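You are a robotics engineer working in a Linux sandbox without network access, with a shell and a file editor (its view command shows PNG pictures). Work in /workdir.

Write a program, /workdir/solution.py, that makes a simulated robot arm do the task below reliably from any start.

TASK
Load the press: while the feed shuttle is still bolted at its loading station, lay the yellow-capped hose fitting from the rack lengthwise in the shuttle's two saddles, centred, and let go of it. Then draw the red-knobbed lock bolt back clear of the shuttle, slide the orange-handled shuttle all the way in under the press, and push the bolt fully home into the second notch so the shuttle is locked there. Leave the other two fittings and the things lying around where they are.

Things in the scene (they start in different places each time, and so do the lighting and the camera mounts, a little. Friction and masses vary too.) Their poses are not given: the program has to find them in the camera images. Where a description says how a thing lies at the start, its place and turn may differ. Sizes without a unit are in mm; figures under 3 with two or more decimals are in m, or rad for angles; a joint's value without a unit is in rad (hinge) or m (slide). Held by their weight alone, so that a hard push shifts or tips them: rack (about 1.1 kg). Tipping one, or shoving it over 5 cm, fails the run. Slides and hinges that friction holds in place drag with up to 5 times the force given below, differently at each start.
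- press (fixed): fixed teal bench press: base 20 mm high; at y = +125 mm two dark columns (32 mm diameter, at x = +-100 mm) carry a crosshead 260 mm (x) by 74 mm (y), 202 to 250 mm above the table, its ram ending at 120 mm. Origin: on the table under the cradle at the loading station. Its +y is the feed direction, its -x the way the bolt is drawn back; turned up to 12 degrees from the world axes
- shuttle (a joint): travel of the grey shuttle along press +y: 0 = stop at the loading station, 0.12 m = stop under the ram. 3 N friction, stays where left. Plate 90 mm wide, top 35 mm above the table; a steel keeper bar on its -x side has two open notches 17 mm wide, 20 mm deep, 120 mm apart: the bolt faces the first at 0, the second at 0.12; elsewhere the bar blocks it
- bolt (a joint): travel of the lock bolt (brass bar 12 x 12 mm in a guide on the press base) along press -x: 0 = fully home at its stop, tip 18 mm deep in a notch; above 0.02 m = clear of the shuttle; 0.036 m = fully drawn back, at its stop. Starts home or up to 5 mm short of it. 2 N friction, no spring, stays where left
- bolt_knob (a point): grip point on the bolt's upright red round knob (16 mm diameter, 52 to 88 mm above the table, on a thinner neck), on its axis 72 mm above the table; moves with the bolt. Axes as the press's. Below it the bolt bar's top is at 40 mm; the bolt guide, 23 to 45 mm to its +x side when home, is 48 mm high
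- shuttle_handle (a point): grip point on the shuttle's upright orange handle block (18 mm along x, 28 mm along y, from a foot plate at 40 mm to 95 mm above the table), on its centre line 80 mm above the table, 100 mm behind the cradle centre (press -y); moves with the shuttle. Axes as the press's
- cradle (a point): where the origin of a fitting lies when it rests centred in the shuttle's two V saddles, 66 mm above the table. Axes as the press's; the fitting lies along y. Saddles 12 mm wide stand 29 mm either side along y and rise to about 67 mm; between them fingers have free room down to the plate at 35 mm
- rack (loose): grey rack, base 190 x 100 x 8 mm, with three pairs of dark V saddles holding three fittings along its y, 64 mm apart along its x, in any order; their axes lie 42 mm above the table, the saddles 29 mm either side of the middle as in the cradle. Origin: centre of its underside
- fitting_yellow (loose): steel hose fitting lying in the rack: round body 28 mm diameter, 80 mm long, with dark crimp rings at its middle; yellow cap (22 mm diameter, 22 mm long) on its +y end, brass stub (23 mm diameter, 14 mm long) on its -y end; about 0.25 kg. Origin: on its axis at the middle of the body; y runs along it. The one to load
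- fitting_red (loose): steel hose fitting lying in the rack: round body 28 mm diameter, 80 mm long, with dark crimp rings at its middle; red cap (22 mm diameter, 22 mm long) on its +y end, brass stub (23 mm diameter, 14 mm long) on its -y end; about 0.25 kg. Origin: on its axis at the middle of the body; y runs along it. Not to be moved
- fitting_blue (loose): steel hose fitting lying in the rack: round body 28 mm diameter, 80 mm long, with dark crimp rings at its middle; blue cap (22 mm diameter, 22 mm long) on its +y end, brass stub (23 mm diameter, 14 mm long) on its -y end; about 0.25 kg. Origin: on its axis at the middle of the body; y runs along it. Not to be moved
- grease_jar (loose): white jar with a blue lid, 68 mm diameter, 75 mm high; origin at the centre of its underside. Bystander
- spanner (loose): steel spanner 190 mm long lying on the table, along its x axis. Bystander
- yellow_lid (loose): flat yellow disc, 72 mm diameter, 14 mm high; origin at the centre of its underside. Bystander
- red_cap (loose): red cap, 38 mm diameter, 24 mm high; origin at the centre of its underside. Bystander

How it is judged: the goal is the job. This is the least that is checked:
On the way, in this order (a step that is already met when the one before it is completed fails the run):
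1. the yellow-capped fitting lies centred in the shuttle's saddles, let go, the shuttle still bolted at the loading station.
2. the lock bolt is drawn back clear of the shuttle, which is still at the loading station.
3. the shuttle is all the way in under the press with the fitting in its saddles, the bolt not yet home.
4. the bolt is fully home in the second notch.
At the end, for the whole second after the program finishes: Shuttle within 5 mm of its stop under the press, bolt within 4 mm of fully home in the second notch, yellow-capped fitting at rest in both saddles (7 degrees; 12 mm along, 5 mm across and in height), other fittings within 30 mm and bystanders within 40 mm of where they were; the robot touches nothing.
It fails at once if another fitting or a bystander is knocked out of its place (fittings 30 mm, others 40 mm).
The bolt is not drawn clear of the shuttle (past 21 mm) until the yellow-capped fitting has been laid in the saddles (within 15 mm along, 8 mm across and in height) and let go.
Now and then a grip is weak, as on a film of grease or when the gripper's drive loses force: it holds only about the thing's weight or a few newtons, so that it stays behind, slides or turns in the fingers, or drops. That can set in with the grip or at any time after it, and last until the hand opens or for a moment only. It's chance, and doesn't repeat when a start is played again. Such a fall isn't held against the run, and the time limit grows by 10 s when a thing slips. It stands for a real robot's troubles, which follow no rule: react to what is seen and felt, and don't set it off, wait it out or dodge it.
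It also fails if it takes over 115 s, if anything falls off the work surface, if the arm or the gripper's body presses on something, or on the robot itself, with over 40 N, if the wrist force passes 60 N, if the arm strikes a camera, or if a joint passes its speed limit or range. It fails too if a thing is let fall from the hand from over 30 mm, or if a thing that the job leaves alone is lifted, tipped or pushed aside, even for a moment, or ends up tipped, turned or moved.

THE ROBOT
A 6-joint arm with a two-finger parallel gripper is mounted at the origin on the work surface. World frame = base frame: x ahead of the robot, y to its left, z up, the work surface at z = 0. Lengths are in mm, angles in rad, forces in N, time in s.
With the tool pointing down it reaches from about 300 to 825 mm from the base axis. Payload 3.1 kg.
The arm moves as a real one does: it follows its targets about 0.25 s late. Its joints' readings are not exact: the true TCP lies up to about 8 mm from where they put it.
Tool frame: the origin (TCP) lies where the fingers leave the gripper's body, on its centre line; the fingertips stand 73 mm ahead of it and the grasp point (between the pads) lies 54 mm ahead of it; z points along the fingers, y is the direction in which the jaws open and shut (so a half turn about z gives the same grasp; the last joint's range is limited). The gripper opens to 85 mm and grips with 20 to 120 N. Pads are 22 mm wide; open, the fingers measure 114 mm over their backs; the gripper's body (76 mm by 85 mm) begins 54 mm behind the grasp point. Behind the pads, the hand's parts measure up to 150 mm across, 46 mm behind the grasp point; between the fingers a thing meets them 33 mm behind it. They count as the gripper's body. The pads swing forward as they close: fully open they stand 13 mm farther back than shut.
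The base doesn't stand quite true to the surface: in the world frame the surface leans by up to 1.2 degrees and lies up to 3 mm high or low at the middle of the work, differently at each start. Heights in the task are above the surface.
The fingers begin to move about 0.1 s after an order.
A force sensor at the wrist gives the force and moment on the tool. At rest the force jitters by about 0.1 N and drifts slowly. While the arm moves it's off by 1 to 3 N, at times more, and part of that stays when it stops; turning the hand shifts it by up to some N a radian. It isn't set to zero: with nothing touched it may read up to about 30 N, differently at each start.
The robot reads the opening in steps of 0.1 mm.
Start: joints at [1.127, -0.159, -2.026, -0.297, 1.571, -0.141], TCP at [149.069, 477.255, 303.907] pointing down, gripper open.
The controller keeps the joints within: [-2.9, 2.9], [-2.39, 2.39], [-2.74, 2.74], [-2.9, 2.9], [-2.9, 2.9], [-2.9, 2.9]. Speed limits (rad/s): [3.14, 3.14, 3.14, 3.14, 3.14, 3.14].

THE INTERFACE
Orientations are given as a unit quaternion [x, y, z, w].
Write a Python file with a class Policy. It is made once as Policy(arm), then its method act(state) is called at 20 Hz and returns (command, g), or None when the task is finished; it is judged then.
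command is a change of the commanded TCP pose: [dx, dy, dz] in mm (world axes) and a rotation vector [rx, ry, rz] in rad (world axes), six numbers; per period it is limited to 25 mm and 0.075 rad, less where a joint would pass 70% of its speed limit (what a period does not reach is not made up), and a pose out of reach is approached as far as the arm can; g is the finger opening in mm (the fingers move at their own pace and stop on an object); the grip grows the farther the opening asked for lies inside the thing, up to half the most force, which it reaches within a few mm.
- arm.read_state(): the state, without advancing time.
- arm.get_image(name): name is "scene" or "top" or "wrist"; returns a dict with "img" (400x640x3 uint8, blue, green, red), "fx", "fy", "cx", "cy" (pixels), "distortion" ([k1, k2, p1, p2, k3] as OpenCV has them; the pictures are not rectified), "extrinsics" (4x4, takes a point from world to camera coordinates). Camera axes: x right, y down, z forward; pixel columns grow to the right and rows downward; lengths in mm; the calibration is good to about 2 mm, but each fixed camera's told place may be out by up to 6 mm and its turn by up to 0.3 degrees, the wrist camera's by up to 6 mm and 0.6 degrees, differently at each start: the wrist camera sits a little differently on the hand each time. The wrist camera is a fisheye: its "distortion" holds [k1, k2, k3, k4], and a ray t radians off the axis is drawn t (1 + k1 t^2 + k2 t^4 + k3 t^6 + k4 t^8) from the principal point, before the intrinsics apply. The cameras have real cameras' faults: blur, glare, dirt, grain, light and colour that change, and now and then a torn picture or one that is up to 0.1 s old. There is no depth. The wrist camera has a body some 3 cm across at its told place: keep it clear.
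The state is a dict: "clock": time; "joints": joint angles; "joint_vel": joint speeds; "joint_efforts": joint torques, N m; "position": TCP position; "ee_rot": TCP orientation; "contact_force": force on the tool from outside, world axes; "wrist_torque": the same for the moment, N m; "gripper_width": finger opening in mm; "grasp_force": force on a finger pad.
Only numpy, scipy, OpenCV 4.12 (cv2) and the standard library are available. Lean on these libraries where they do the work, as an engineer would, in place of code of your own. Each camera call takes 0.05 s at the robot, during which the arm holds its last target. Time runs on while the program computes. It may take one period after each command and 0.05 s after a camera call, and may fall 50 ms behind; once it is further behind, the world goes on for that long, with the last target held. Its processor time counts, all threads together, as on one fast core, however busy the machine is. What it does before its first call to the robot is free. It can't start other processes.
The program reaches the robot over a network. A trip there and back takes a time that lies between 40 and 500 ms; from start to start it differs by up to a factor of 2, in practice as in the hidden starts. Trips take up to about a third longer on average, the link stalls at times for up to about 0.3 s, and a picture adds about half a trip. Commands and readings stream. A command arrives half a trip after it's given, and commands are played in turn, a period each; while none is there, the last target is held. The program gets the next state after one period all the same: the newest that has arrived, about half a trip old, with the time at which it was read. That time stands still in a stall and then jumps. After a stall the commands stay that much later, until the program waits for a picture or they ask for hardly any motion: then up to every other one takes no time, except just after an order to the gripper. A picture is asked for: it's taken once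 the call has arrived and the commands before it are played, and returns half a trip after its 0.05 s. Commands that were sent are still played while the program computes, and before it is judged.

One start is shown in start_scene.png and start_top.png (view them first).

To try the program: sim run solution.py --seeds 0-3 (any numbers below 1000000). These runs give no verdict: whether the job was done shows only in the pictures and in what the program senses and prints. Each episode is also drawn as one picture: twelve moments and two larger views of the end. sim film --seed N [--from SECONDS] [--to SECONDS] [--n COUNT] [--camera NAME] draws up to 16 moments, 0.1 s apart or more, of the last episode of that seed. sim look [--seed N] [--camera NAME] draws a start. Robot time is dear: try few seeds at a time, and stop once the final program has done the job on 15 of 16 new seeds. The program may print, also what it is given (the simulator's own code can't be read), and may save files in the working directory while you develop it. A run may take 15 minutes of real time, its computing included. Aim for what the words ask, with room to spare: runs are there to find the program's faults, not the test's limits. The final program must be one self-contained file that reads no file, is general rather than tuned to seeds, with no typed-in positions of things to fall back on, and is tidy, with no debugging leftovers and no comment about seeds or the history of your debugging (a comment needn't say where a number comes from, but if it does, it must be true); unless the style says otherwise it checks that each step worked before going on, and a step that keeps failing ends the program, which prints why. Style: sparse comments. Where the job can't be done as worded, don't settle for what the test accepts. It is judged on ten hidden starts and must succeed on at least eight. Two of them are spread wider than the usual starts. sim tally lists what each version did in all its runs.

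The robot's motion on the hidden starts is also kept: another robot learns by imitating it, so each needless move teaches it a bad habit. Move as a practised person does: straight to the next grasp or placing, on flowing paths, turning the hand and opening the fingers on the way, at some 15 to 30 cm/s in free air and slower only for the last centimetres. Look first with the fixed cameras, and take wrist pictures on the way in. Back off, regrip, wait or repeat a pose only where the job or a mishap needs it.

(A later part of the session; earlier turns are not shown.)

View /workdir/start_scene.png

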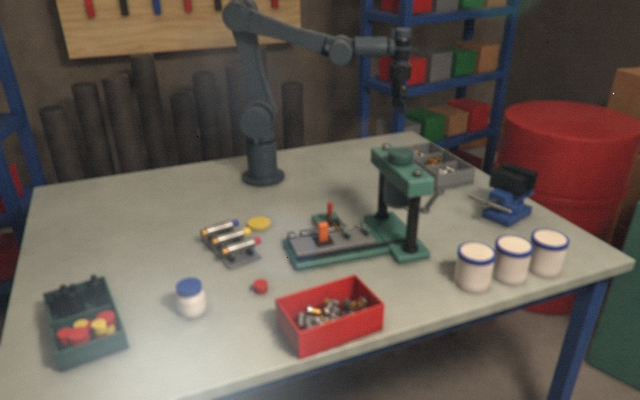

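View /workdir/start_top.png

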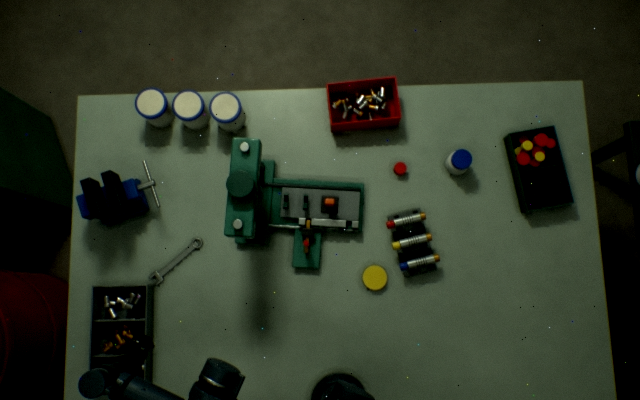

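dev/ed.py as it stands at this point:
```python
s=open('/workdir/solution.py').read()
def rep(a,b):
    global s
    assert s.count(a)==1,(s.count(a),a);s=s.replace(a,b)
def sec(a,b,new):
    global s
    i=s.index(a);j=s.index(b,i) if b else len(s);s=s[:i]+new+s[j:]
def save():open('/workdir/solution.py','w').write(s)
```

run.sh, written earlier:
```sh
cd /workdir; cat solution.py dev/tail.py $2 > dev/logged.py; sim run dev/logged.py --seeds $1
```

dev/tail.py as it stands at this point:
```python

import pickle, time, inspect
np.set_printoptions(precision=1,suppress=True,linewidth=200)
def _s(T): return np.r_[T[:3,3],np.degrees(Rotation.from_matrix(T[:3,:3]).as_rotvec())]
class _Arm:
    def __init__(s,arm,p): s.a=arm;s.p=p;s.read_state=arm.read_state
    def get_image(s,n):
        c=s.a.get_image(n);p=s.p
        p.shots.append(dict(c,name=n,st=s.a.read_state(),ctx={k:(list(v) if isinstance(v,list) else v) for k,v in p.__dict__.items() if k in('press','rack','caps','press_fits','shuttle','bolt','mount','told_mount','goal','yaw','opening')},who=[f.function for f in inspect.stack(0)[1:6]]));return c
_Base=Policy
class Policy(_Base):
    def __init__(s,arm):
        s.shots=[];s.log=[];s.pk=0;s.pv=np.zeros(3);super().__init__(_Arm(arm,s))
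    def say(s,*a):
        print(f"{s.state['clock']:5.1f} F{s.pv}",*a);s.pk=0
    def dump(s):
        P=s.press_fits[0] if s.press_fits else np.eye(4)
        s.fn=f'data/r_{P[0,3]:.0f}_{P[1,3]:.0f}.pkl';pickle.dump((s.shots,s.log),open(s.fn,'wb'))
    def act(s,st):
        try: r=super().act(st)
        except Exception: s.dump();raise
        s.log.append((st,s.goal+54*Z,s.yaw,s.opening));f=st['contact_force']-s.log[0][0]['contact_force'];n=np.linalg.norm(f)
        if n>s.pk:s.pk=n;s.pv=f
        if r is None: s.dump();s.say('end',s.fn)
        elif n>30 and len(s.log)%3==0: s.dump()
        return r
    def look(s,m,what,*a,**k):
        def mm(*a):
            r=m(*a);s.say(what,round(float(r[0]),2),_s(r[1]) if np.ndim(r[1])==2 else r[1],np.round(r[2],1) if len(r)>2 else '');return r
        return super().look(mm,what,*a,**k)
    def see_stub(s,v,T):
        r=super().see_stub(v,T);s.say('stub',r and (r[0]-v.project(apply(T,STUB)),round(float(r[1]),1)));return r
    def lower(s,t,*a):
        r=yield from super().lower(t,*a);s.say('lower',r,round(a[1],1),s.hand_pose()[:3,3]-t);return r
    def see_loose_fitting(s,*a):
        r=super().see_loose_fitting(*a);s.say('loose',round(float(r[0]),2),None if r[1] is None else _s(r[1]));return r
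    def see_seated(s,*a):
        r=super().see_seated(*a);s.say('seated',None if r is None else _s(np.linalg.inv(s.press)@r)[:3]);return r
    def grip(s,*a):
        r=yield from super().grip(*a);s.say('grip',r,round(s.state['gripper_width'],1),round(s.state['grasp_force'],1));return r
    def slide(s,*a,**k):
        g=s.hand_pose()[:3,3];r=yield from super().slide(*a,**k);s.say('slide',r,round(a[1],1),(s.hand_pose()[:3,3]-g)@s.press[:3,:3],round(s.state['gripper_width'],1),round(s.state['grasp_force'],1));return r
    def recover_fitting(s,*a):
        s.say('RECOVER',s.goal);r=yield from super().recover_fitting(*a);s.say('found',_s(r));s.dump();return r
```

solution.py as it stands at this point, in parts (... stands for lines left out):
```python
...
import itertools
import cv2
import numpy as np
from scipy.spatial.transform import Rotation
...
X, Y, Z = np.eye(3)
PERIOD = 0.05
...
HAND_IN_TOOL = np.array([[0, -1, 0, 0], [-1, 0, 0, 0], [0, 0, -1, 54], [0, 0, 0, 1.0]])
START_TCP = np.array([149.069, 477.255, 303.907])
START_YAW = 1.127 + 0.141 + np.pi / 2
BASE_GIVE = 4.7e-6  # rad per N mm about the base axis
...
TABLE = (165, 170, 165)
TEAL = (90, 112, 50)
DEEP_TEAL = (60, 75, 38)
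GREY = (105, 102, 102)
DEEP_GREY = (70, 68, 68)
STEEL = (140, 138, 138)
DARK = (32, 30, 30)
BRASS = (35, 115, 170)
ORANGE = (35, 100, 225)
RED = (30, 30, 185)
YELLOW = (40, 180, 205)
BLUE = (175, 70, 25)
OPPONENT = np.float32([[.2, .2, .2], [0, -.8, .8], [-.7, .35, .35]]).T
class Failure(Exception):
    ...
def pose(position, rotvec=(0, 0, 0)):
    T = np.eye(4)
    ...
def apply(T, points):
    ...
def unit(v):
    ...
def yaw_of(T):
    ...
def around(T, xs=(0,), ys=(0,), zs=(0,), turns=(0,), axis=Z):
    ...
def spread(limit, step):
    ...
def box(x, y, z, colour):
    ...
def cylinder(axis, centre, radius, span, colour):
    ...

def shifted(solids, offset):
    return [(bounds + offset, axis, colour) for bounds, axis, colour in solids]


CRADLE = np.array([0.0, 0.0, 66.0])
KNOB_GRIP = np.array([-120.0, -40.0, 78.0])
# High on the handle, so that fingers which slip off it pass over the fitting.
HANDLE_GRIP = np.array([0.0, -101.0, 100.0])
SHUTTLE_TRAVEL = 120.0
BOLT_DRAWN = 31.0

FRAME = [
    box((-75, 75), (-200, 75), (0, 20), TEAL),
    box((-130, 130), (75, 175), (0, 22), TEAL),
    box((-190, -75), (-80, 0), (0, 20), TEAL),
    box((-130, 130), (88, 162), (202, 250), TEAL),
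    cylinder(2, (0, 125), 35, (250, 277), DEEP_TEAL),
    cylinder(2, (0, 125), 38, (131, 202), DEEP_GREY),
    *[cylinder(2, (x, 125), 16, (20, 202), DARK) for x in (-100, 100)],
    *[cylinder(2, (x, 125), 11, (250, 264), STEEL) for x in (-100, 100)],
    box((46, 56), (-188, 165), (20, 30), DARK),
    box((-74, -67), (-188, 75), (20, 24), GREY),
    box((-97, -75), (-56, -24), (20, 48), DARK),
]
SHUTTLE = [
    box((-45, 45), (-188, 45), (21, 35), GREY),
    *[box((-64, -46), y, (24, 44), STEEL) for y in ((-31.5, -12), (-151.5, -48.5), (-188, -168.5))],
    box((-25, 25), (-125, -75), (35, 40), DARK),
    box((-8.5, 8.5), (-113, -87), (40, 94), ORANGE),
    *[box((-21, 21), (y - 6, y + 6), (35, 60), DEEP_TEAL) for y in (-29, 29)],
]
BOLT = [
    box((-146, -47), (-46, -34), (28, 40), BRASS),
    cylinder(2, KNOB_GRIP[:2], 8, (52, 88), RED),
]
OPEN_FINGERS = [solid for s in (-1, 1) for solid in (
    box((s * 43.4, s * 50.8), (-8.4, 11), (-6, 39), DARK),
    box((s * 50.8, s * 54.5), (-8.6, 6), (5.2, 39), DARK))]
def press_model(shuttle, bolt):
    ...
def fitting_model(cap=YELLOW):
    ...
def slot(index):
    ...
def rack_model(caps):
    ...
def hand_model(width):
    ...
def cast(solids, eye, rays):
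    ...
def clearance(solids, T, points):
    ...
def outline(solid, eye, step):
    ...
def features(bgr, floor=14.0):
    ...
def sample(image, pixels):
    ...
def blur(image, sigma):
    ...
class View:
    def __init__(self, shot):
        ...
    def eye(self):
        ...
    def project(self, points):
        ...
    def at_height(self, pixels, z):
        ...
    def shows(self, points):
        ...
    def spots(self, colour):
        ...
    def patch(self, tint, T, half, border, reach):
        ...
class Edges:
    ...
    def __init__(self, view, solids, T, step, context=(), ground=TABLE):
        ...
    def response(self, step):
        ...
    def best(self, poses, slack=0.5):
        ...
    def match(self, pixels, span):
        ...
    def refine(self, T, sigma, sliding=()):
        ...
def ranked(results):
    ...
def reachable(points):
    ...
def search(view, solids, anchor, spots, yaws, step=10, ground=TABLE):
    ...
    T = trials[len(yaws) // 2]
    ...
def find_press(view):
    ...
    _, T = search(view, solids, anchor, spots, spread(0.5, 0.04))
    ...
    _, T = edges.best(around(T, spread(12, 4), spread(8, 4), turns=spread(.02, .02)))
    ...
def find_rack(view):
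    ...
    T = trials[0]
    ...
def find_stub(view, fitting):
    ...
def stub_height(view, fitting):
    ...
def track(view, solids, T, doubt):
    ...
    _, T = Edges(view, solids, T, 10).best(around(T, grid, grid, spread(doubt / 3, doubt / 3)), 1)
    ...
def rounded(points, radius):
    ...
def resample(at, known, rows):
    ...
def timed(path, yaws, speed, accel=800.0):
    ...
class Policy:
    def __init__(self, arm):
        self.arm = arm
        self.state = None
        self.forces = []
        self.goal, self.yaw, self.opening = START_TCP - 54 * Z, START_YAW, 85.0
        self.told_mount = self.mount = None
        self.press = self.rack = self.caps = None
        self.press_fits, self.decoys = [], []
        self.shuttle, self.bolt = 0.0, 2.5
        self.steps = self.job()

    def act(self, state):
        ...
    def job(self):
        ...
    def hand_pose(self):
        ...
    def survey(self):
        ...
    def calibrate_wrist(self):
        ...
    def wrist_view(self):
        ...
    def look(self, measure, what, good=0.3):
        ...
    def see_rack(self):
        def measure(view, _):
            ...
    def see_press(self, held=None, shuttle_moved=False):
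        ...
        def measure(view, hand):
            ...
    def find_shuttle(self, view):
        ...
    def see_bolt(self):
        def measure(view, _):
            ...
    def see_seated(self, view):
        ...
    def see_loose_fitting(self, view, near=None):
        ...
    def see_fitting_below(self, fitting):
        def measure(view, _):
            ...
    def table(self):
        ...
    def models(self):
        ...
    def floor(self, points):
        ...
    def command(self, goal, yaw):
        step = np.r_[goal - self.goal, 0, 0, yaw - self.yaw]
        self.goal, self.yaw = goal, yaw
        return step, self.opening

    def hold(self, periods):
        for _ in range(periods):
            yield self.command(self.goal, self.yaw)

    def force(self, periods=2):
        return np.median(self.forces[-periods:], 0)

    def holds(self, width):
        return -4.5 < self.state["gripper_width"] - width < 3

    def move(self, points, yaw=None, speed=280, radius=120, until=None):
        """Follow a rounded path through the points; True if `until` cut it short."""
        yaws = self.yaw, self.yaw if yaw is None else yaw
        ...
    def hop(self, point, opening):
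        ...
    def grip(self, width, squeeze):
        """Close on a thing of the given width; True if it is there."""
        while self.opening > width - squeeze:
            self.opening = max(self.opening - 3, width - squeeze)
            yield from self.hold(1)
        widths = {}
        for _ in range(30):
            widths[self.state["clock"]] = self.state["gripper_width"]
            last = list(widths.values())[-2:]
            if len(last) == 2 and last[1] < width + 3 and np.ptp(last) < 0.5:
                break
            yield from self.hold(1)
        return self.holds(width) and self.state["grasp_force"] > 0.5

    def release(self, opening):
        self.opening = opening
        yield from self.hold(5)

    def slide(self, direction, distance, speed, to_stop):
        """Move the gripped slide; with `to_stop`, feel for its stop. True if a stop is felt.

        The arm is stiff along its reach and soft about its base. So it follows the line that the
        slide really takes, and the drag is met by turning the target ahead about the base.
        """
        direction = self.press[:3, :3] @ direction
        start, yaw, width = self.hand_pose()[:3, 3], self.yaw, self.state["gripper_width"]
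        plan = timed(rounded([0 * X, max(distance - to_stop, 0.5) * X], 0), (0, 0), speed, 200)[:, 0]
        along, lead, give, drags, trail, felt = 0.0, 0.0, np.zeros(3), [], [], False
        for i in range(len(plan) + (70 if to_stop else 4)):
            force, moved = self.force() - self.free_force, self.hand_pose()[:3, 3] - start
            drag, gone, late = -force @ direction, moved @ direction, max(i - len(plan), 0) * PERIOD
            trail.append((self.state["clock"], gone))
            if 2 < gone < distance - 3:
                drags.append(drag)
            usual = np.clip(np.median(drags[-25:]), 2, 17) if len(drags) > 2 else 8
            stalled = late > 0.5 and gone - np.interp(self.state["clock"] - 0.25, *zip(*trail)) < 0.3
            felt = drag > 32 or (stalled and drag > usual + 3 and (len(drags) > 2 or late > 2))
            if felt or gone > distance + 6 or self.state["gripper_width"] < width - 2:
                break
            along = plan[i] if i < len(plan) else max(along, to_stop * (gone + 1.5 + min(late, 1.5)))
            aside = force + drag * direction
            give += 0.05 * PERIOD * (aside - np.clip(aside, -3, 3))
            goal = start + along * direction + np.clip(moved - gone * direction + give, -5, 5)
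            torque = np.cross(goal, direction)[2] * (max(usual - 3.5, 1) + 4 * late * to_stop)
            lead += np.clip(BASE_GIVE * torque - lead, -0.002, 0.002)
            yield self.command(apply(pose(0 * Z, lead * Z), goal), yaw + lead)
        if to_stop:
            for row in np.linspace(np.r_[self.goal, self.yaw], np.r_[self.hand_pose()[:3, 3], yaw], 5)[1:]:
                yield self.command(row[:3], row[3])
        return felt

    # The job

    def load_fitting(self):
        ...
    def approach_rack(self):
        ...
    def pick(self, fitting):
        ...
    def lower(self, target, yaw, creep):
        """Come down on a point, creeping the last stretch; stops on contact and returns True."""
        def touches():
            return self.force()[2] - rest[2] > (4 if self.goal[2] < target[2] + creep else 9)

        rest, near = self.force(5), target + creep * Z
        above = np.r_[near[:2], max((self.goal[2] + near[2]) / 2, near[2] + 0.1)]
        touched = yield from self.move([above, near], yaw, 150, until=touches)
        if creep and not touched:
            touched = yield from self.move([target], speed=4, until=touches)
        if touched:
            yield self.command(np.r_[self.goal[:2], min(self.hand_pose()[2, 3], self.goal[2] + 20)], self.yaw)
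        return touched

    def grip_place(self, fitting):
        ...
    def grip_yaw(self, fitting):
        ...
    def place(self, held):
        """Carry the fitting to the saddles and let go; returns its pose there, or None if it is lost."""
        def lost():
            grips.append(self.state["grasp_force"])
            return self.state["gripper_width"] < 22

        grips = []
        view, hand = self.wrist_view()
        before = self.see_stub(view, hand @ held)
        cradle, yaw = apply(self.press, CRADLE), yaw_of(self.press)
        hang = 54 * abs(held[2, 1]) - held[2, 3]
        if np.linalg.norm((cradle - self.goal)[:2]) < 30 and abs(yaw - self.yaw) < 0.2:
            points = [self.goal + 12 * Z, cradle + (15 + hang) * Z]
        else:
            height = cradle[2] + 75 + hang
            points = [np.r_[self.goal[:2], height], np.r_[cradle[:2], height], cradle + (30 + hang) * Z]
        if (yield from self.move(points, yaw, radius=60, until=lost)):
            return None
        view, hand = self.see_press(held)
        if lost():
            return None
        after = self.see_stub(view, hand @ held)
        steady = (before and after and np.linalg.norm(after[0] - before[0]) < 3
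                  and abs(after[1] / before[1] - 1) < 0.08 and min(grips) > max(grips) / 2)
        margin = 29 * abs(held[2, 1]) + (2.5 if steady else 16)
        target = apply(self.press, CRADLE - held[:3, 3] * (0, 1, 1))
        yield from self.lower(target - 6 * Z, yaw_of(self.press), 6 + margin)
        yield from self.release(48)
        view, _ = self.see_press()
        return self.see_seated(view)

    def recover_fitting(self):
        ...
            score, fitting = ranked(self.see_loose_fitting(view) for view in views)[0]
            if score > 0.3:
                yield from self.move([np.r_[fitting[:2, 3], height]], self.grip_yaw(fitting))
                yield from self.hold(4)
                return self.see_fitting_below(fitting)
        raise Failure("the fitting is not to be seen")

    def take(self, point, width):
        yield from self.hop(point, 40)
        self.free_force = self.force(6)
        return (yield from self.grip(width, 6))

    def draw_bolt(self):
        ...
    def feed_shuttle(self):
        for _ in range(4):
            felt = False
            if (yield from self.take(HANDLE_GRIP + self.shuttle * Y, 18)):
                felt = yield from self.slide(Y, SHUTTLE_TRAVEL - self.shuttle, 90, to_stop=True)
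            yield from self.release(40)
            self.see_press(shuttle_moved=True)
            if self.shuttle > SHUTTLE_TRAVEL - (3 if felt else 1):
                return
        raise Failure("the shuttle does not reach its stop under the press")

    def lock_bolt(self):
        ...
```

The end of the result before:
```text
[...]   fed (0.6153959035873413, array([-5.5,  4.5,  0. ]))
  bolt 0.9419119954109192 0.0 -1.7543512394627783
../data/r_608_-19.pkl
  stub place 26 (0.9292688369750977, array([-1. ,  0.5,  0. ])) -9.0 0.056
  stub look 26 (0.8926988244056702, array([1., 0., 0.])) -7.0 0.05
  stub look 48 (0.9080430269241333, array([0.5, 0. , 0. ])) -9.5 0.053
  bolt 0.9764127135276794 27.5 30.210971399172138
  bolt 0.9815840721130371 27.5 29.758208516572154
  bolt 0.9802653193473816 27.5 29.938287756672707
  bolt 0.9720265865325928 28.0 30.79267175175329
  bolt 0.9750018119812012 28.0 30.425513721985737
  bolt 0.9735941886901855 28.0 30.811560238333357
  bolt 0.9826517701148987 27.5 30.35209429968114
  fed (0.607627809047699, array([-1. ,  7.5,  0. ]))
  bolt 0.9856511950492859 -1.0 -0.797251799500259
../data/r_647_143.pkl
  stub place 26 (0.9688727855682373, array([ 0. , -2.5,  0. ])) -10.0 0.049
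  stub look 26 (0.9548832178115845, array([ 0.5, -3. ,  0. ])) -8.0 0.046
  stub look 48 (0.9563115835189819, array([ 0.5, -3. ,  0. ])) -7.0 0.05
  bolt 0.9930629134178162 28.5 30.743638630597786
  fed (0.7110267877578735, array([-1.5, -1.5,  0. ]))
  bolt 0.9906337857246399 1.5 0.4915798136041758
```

```bash
cd /workdir/dev; python3 - <<'E'
from ed import *
rep('4.7e-6','2.2e-6')
sec('# High on the handle','SHUTTLE_TRAVEL','BEHIND_HANDLE = np.array([0.0, -125.0, 88.0])\n')
rep('BOLT_DRAWN = 31.0','BOLT_DRAWN = 31.5')
sec('    def holds(','    def grip(','''    def move(self, points, yaw=None, speed=280, radius=120, until=None, opening=None):
        """Follow a rounded path through the points, setting the opening halfway; True if `until` cut it short."""
        rows = timed(rounded([self.goal, *points], radius), (self.yaw, self.yaw if yaw is None else yaw), speed)
        for i, row in enumerate(rows):
            if until and until():
                return True
            if opening is not None and i == len(rows) // 2:
                self.opening = opening
            yield self.command(row[:3], row[3])
        return False

    def hop(self, point, opening):
        """Arch over the things on the press and come down on one of its points."""
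        target = apply(self.press, point)
        via = []
        if np.linalg.norm(target - self.goal) > 9:
            via = [np.r_[p[:2], self.press[2, 3] + 140] for p in (self.goal, target)]
        yield from self.move([*via, target], yaw_of(self.press), radius=35, opening=opening)

''')
rep('return self.holds(width) and self','return -4.5 < self.state["gripper_width"] - width < 3 and self')
sec('    def slide(self','    # The job','''    def slide(self, direction, distance, speed, to_stop):
        """Move a slide along a press axis; with `to_stop`, feel for its stop. True if a stop is felt."""
        direction = self.press[:3, :3] @ direction
        start, yaw = self.goal, self.yaw
        plan = timed(rounded([0 * X, max(distance, 0.5) * X], 0), (0, 0), speed, 400)[:, 0]
        along, lead, drags, felt = 0.0, 0.0, [], False
        for i in range(len(plan) + (60 if to_stop else 5)):
            drag = (self.free_force - self.force()) @ direction
            gone = (self.hand_pose()[:3, 3] - start) @ direction
            late = max(i - len(plan), 0) * PERIOD * to_stop
            if 12 < gone < min(along, distance - 4):
                drags.append(drag)
            usual = np.clip(np.median(drags), 2, 17) if len(drags) > 2 else 13
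            felt = drag > (usual + 5 if late and gone > distance - 5 else 28)
            if felt or (late and gone > distance + 6):
                break
            along = plan[i] if i < len(plan) else max(along, to_stop * (gone + 2 + min(late, 1.5)))
            # The arm is soft about its base: meet the drag by turning the target ahead about it.
            torque = np.cross(self.goal, direction)[2] * (usual + 7 * late)
            lead += np.clip(BASE_GIVE * torque - lead, -0.001, 0.001)
            yield self.command(apply(pose(0 * Z, lead * Z), start + along * direction), yaw + lead)
        if to_stop or felt:
            yield from self.relax(yaw)
        return felt

    def relax(self, yaw):
        """Bring the target to where the hand is, so that it stops pressing."""
        for row in np.linspace(np.r_[self.goal, self.yaw], np.r_[self.hand_pose()[:3, 3], yaw], 4)[1:]:
            yield self.command(row[:3], row[3])

''')
rep('''        step = np.r_[goal - self.goal, 0, 0, yaw - self.yaw]
        self.goal, self.yaw = goal, yaw
        return step, self.opening''','''        step, turn = goal - self.goal, np.clip(yaw - self.yaw, -0.07, 0.07)
        step /= max(1, np.linalg.norm(step) / 20)
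        self.goal, self.yaw = self.goal + step, self.yaw + turn
        return np.r_[step, 0, 0, turn], self.opening''')
rep('''            yield self.command(np.r_[self.goal[:2], min(self.hand_pose()[2, 3], self.goal[2] + 20)], self.yaw)
''','''            yield from self.relax(self.yaw)
''')
rep('''        view, hand = self.wrist_view()
        before = self.see_stub(view, hand @ held)
''','''        before = self.see_held(*self.wrist_view(), held)
''')
sec('        after = self.see_stub','        yield from self.lower(target - 6','''        after = self.see_held(view, hand, held)
        steady = np.all(np.abs(after - before) < (4, 2.5, 5)) and min(grips) > max(grips) / 2
        margin = 29 * abs(held[2, 1]) + (2 if steady else 16)
        target = apply(self.press, CRADLE - held[:3, 3] * (0, 1, 1) - np.nan_to_num(after) * Y)
''')
rep('    def see_seated','''    @staticmethod
    def see_held(view, hand, held):
        """Offset of the held fitting's stub from where it should be; NaN if it is not seen."""
        score, offset = find_stub(view, hand @ held)
        return offset + stub_height(view, hand @ held) * Z if score > 0.55 else np.full(3, np.nan)

    def see_seated''')
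sec('    def take(self',None,'''    def take_knob(self, travel):
        yield from self.hop(KNOB_GRIP - travel * X, 40)
        self.free_force = self.force(6)
        return (yield from self.grip(16, 6))

    def draw_bolt(self):
        for _ in range(4):
            # Gripping a little behind the knob keeps the jaws from forcing the bolt against its stop.
            travel = max(self.bolt, 3)
            if (yield from self.take_knob(travel)):
                yield from self.slide(-X, BOLT_DRAWN - travel, 60, to_stop=False)
            yield from self.release(40)
            self.see_bolt()
            if self.bolt > 24:
                return
        raise Failure("the bolt does not come clear of the shuttle")

    def feed_shuttle(self):
        # Pushed with the fingertips: clamped to the handle, the arm binds sideways in the guide.
        gap = 8
        yield from self.hop(BEHIND_HANDLE - gap * Y, 3)
        self.free_force = self.force(6)
        for _ in range(3):
            reached = apply(np.linalg.inv(self.press), self.goal)[1] - BEHIND_HANDLE[1]
            felt = yield from self.slide(Y, SHUTTLE_TRAVEL - reached, 110, to_stop=True)
            reached = apply(np.linalg.inv(self.press), self.goal)[1] - BEHIND_HANDLE[1]
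            yield from self.move([self.goal + self.press[:3, :3] @ (0, -gap, 0)])
            self.see_press(shuttle_moved=True)
            if (self.shuttle + reached) / 2 > SHUTTLE_TRAVEL - (3 if felt else 0.5):
                return
        raise Failure("the shuttle does not reach its stop under the press")

    def lock_bolt(self):
        for _ in range(4):
            felt = False
            if (yield from self.take_knob(self.bolt)):
                felt = yield from self.slide(X, self.bolt, 35, to_stop=True)
            yield from self.release(40)
            self.see_bolt()
            if self.bolt < (3.5 if felt else 1):
                return
        raise Failure("the bolt does not go home into the second notch")
''')
rep('        self.forces = []\n','        self.forces, self.free_force = [], None\n')
save()
t=open('tail.py').read()
a=t.index('    def see_stub');b=t.index('    def lower')
t=t[:a]+'''    def see_held(s,*a):
        r=super().see_held(*a);s.say('held',r);return r
'''+t[b:]
t=t.replace("(s.hand_pose()[:3,3]-g)@s.press[:3,:3]","apply(np.linalg.inv(s.press),s.hand_pose()[:3,3])")
open('tail.py','w').write(t)
E
cd ..; bash dev/run.sh 2,4,5,6
```

```text
seed 2: ran (32.12 s, 0.7 s of it while the program computed)
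  peaks (forces smoothed over 0.04 s; joint_speed as a share of its limit): {'wrist_N': 52.8, 'joint_speed': 0.26}
  printed:
      6.0 F[-3.4  1.   0.9] the rack 0.3 [ 482.2 -433.   -10.2   -0.     0.1   -8. ] 0.0
      6.4 F[-3.4  1.   0.9] the rack 0.28 [ 482.8 -434.1   -8.3   -0.     0.1   -7.8] 0.0
      6.9 F[-3.4  1.   0.9] the rack 0.29 [ 482.2 -433.3  -10.3   -0.     0.1   -7.9] 0.0
      7.8 F[-2.2 -0.2  0. ] lower False 0 [-1.7 -2.7 36.9]
      8.6 F[-0.8  1.   4. ] grip True 26.4 58.6
      9.1 F[-0.8  1.   4. ] held [-1.   0.5 -8.5]
     12.4 F[-3.7  3.2  6.2] the press 0.34 [601.9 -13.5  -2.7   0.1  -0.2   0.3] 0.0
     12.4 F[-3.7  3.2  6.2] held [ 0.5 -0.5 -6. ]
     14.6 F[-1.3  0.2  6. ] lower True 8.0 [ 0.9 -0.1  5.5]
     15.2 F[-6.2  0.8 11.8] the press 0.36 [602.3 -13.   -2.8   0.   -0.2   0.3] 0.0
     15.2 F[-6.2  0.8 11.8] seated [-0.  -0.5 66. ]
     17.9 F[-6.6  0.8 12.1] grip True 14.4 58.9
     18.8 F[ 2.7  4.5 12.7] slide False 28.5 [-134.6  -40.1   78.9] 14.4 59.8
     19.6 F[ 2.7  4.9 12.6] the bolt's knob 0.98 28.0 
     23.4 F[  5.3 -13.3  -1.2] slide True 128.0 [ 0.4 -5.3 88.2] 3.0 7.3
     24.2 F[  5.2 -17.6  -1.7] the press 0.39 [602.2 -12.5  -4.7   0.1  -0.2   0.6] 119.1
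     26.8 F[  5.  -17.7  -1.6] grip True 14.5 59.5
     29.1 F[-18.1   8.5  25.9] slide True 28.0 [-119.1  -40.3   78.6] 14.5 62.3
     29.8 F[-34.7   9.7  39.1] the bolt's knob 0.99 -1.0 
     30.5 F[-34.9   9.8  39.5] end data/r_608_-19.pkl
seed 4: ran (30.22 s, 1.45 s of it while the program computed)
  peaks (forces smoothed over 0.04 s; joint_speed as a share of its limit): {'wrist_N': 47.1, 'joint_speed': 0.25}
  printed:
      6.5 F[ 0.7  5.3 -0.8] the rack 0.41 [ 515.7 -345.8    5.8   -0.3    0.1  -10.1] 0.0
      7.3 F[-3.2 -5.9 -0.9] lower False 0 [-2.4 -1.  30.8]
      8.2 F[-3.8  1.1  4.7] grip True 26.2 58.8
      8.6 F[-3.8  1.1  4.7] held [ -0.5   1.  -13.5]
     11.6 F[-5.1  2.8  6.3] the press 0.46 [644.5  64.   -1.3  -0.3   0.   -9.2] 0.0
     11.6 F[-5.1  2.8  6.3] held [  0.5   1.  -14. ]
     12.9 F[-11.5   0.2  12.6] lower True 8.2 [ 0.9 -0.7 10.5]
     13.6 F[-21.1   0.3  20.9] the press 0.42 [644.   63.9  -1.5  -0.3  -0.   -9.1] 0.0
     13.6 F[-21.1   0.3  20.9] seated [ 0.  0. 66.]
     16.1 F[-21.    0.5  20.9] grip True 14.5 59.2
     17.0 F[ 7.1  0.6 12.5] slide False 28.5 [-139.3  -40.1   79. ] 14.5 60.7
     17.6 F[ 7.9  0.3 12.2] the bolt's knob 0.99 28.0 
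     21.6 F[-12.9 -13.1   5.7] slide True 128.0 [-0.5 -4.8 88.2] 3.0 8.4
     22.3 F[-18.1 -18.9   9. ] the press 0.48 [644.9  65.6  -1.   -0.2   0.1  -8.5] 117.7
     24.8 F[-18.1 -18.7   9.3] grip True 14.5 59.5
     27.3 F[-18.7  -0.1  24.1] slide True 28.0 [-119.1  -39.7   78.2] 14.6 62.3
     27.9 F[-31.7  -1.4  34.2] the bolt's knob 0.99 -0.5 
     28.7 F[-31.8  -1.4  34.2] end data/r_642_59.pkl
seed 5: ran (31.27 s, 0.47 s of it while the program computed)
  peaks (forces smoothed over 0.04 s; joint_speed as a share of its limit): {'wrist_N': 51.8, 'joint_speed': 0.26}
  printed:
      5.5 F[ 1.6 -1.5  3.4] the rack 0.47 [ 557.  -253.2   -5.7    0.2    0.1    8.1] 0.0
      6.5 F[ 1.  -1.3  0. ] lower False 0 [-1.7 -3.4 37.4]
      7.3 F[-1.7  0.2  1.7] grip True 26.3 59.0
      7.8 F[-1.7  0.2  1.7] held [  0.5   0.  -11. ]
     10.9 F[-2.9 -9.2 -0.8] the press 0.52 [640.1 172.8   0.5   0.3  -0.2   2. ] 0.0
     10.9 F[-2.9 -9.2 -0.8] held [ 0.5  0.  -8.5]
     12.6 F[-3.2 -1.8  4.8] lower True 8.1 [0.8 0.  7.7]
     13.3 F[-11.1  -3.2  12.9] the press 0.47 [640.1 173.3  -1.    0.2  -0.1   2.3] 0.0
     13.3 F[-11.1  -3.2  12.9] seated [ 0.  0. 66.]
     15.9 F[-11.5  -3.2  13.1] grip True 14.5 59.1
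     16.8 F[8.7 0.6 7.2] slide False 28.5 [-133.8  -40.2   78.5] 14.5 59.4
     17.6 F[9.  2.  7.3] the bolt's knob 0.99 27.5 
     22.4 F[ -2.5 -15.2   2.3] slide True 128.0 [ 0.8 -4.8 88.9] 3.0 7.6
     23.2 F[ -4.1 -20.1   3.4] the press 0.52 [639.9 173.8  -1.6   0.5  -0.1   2.7] 118.5
     25.7 F[ -3.8 -20.1   3.3] grip True 14.5 59.0
     28.2 F[-19.5   0.5  23.4] slide True 27.5 [-119.1  -39.9   78.5] 14.5 61.7
     28.9 F[-35.6  -2.2  35.8] the bolt's knob 0.99 -0.5 
     29.7 F[-36.6  -2.2  36.6] end data/r_644_167.pkl
seed 6: ran (33.56 s, 1.16 s of it while the program computed)
  peaks (forces smoothed over 0.04 s; joint_speed as a share of its limit): {'wrist_N': 56.08, 'joint_speed': 0.25}
  printed:
      6.3 F[ 2.7 -2.5 -1.6] the rack 0.35 [ 533.1 -277.3   -0.7   -0.1    0.    -8.7] 0.0
      7.2 F[ 0.6 -2.   1.5] lower False 0 [ 0.3 -3.3 42.5]
      8.1 F[ 0.9 -1.8 -2.1] grip True 26.3 58.9
      8.7 F[ 0.9 -1.8 -2.1] held [-1.  0. -9.]
     11.8 F[-3.3  0.8  7.3] the press 0.39 [610.3 132.1   1.   -0.2   0.2   8.3] 0.0
     11.8 F[-3.3  0.8  7.3] held [-0.5  0.  -7.5]
     14.6 F[-6.5 -2.4  7.6] lower True 8.1 [ 0.6 -0.   4.2]
     15.5 F[-15.2  -3.4  15.5] the press 0.36 [609.9 133.2  -0.1  -0.2   0.2   8.8] 0.0
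     15.5 F[-15.2  -3.4  15.5] seated [-0.  -1.5 66. ]
     18.2 F[-16.6  -3.5  16.8] grip True 14.5 59.5
     19.1 F[ 6.4  1.2 11.6] slide False 28.5 [-128.8  -40.1   78.6] 14.5 60.5
     19.9 F[ 5.9  0.4 11.9] the bolt's knob 0.97 28.0 
     24.1 F[ 11.1 -19.2   2.6] slide True 128.0 [ 2.8 -4.9 89.8] 3.0 9.9
     25.1 F[ 12.7 -22.7   2.2] the press 0.39 [609.7 134.3  -1.5  -0.1   0.2   9.2] 119.3
     27.7 F[ 13.  -23.5   2.3] grip True 14.5 59.3
     30.3 F[-17.1  -1.8  22.9] slide True 28.0 [-119.1  -40.    78.4] 14.5 61.8
     31.1 F[-33.5  -4.3  35.9] the bolt's knob 0.98 -0.5 
     31.9 F[-35.9  -4.6  37.9] end data/r_614_127.pkl
seed 2 drawn, picture: /workdir/pics/film_28_2.png
seed 4 drawn, picture: /workdir/pics/film_28_4.png
seed 5 drawn, picture: /workdir/pics/film_28_5.png
seed 6 drawn, picture: /workdir/pics/film_28_6.png
4 run
```

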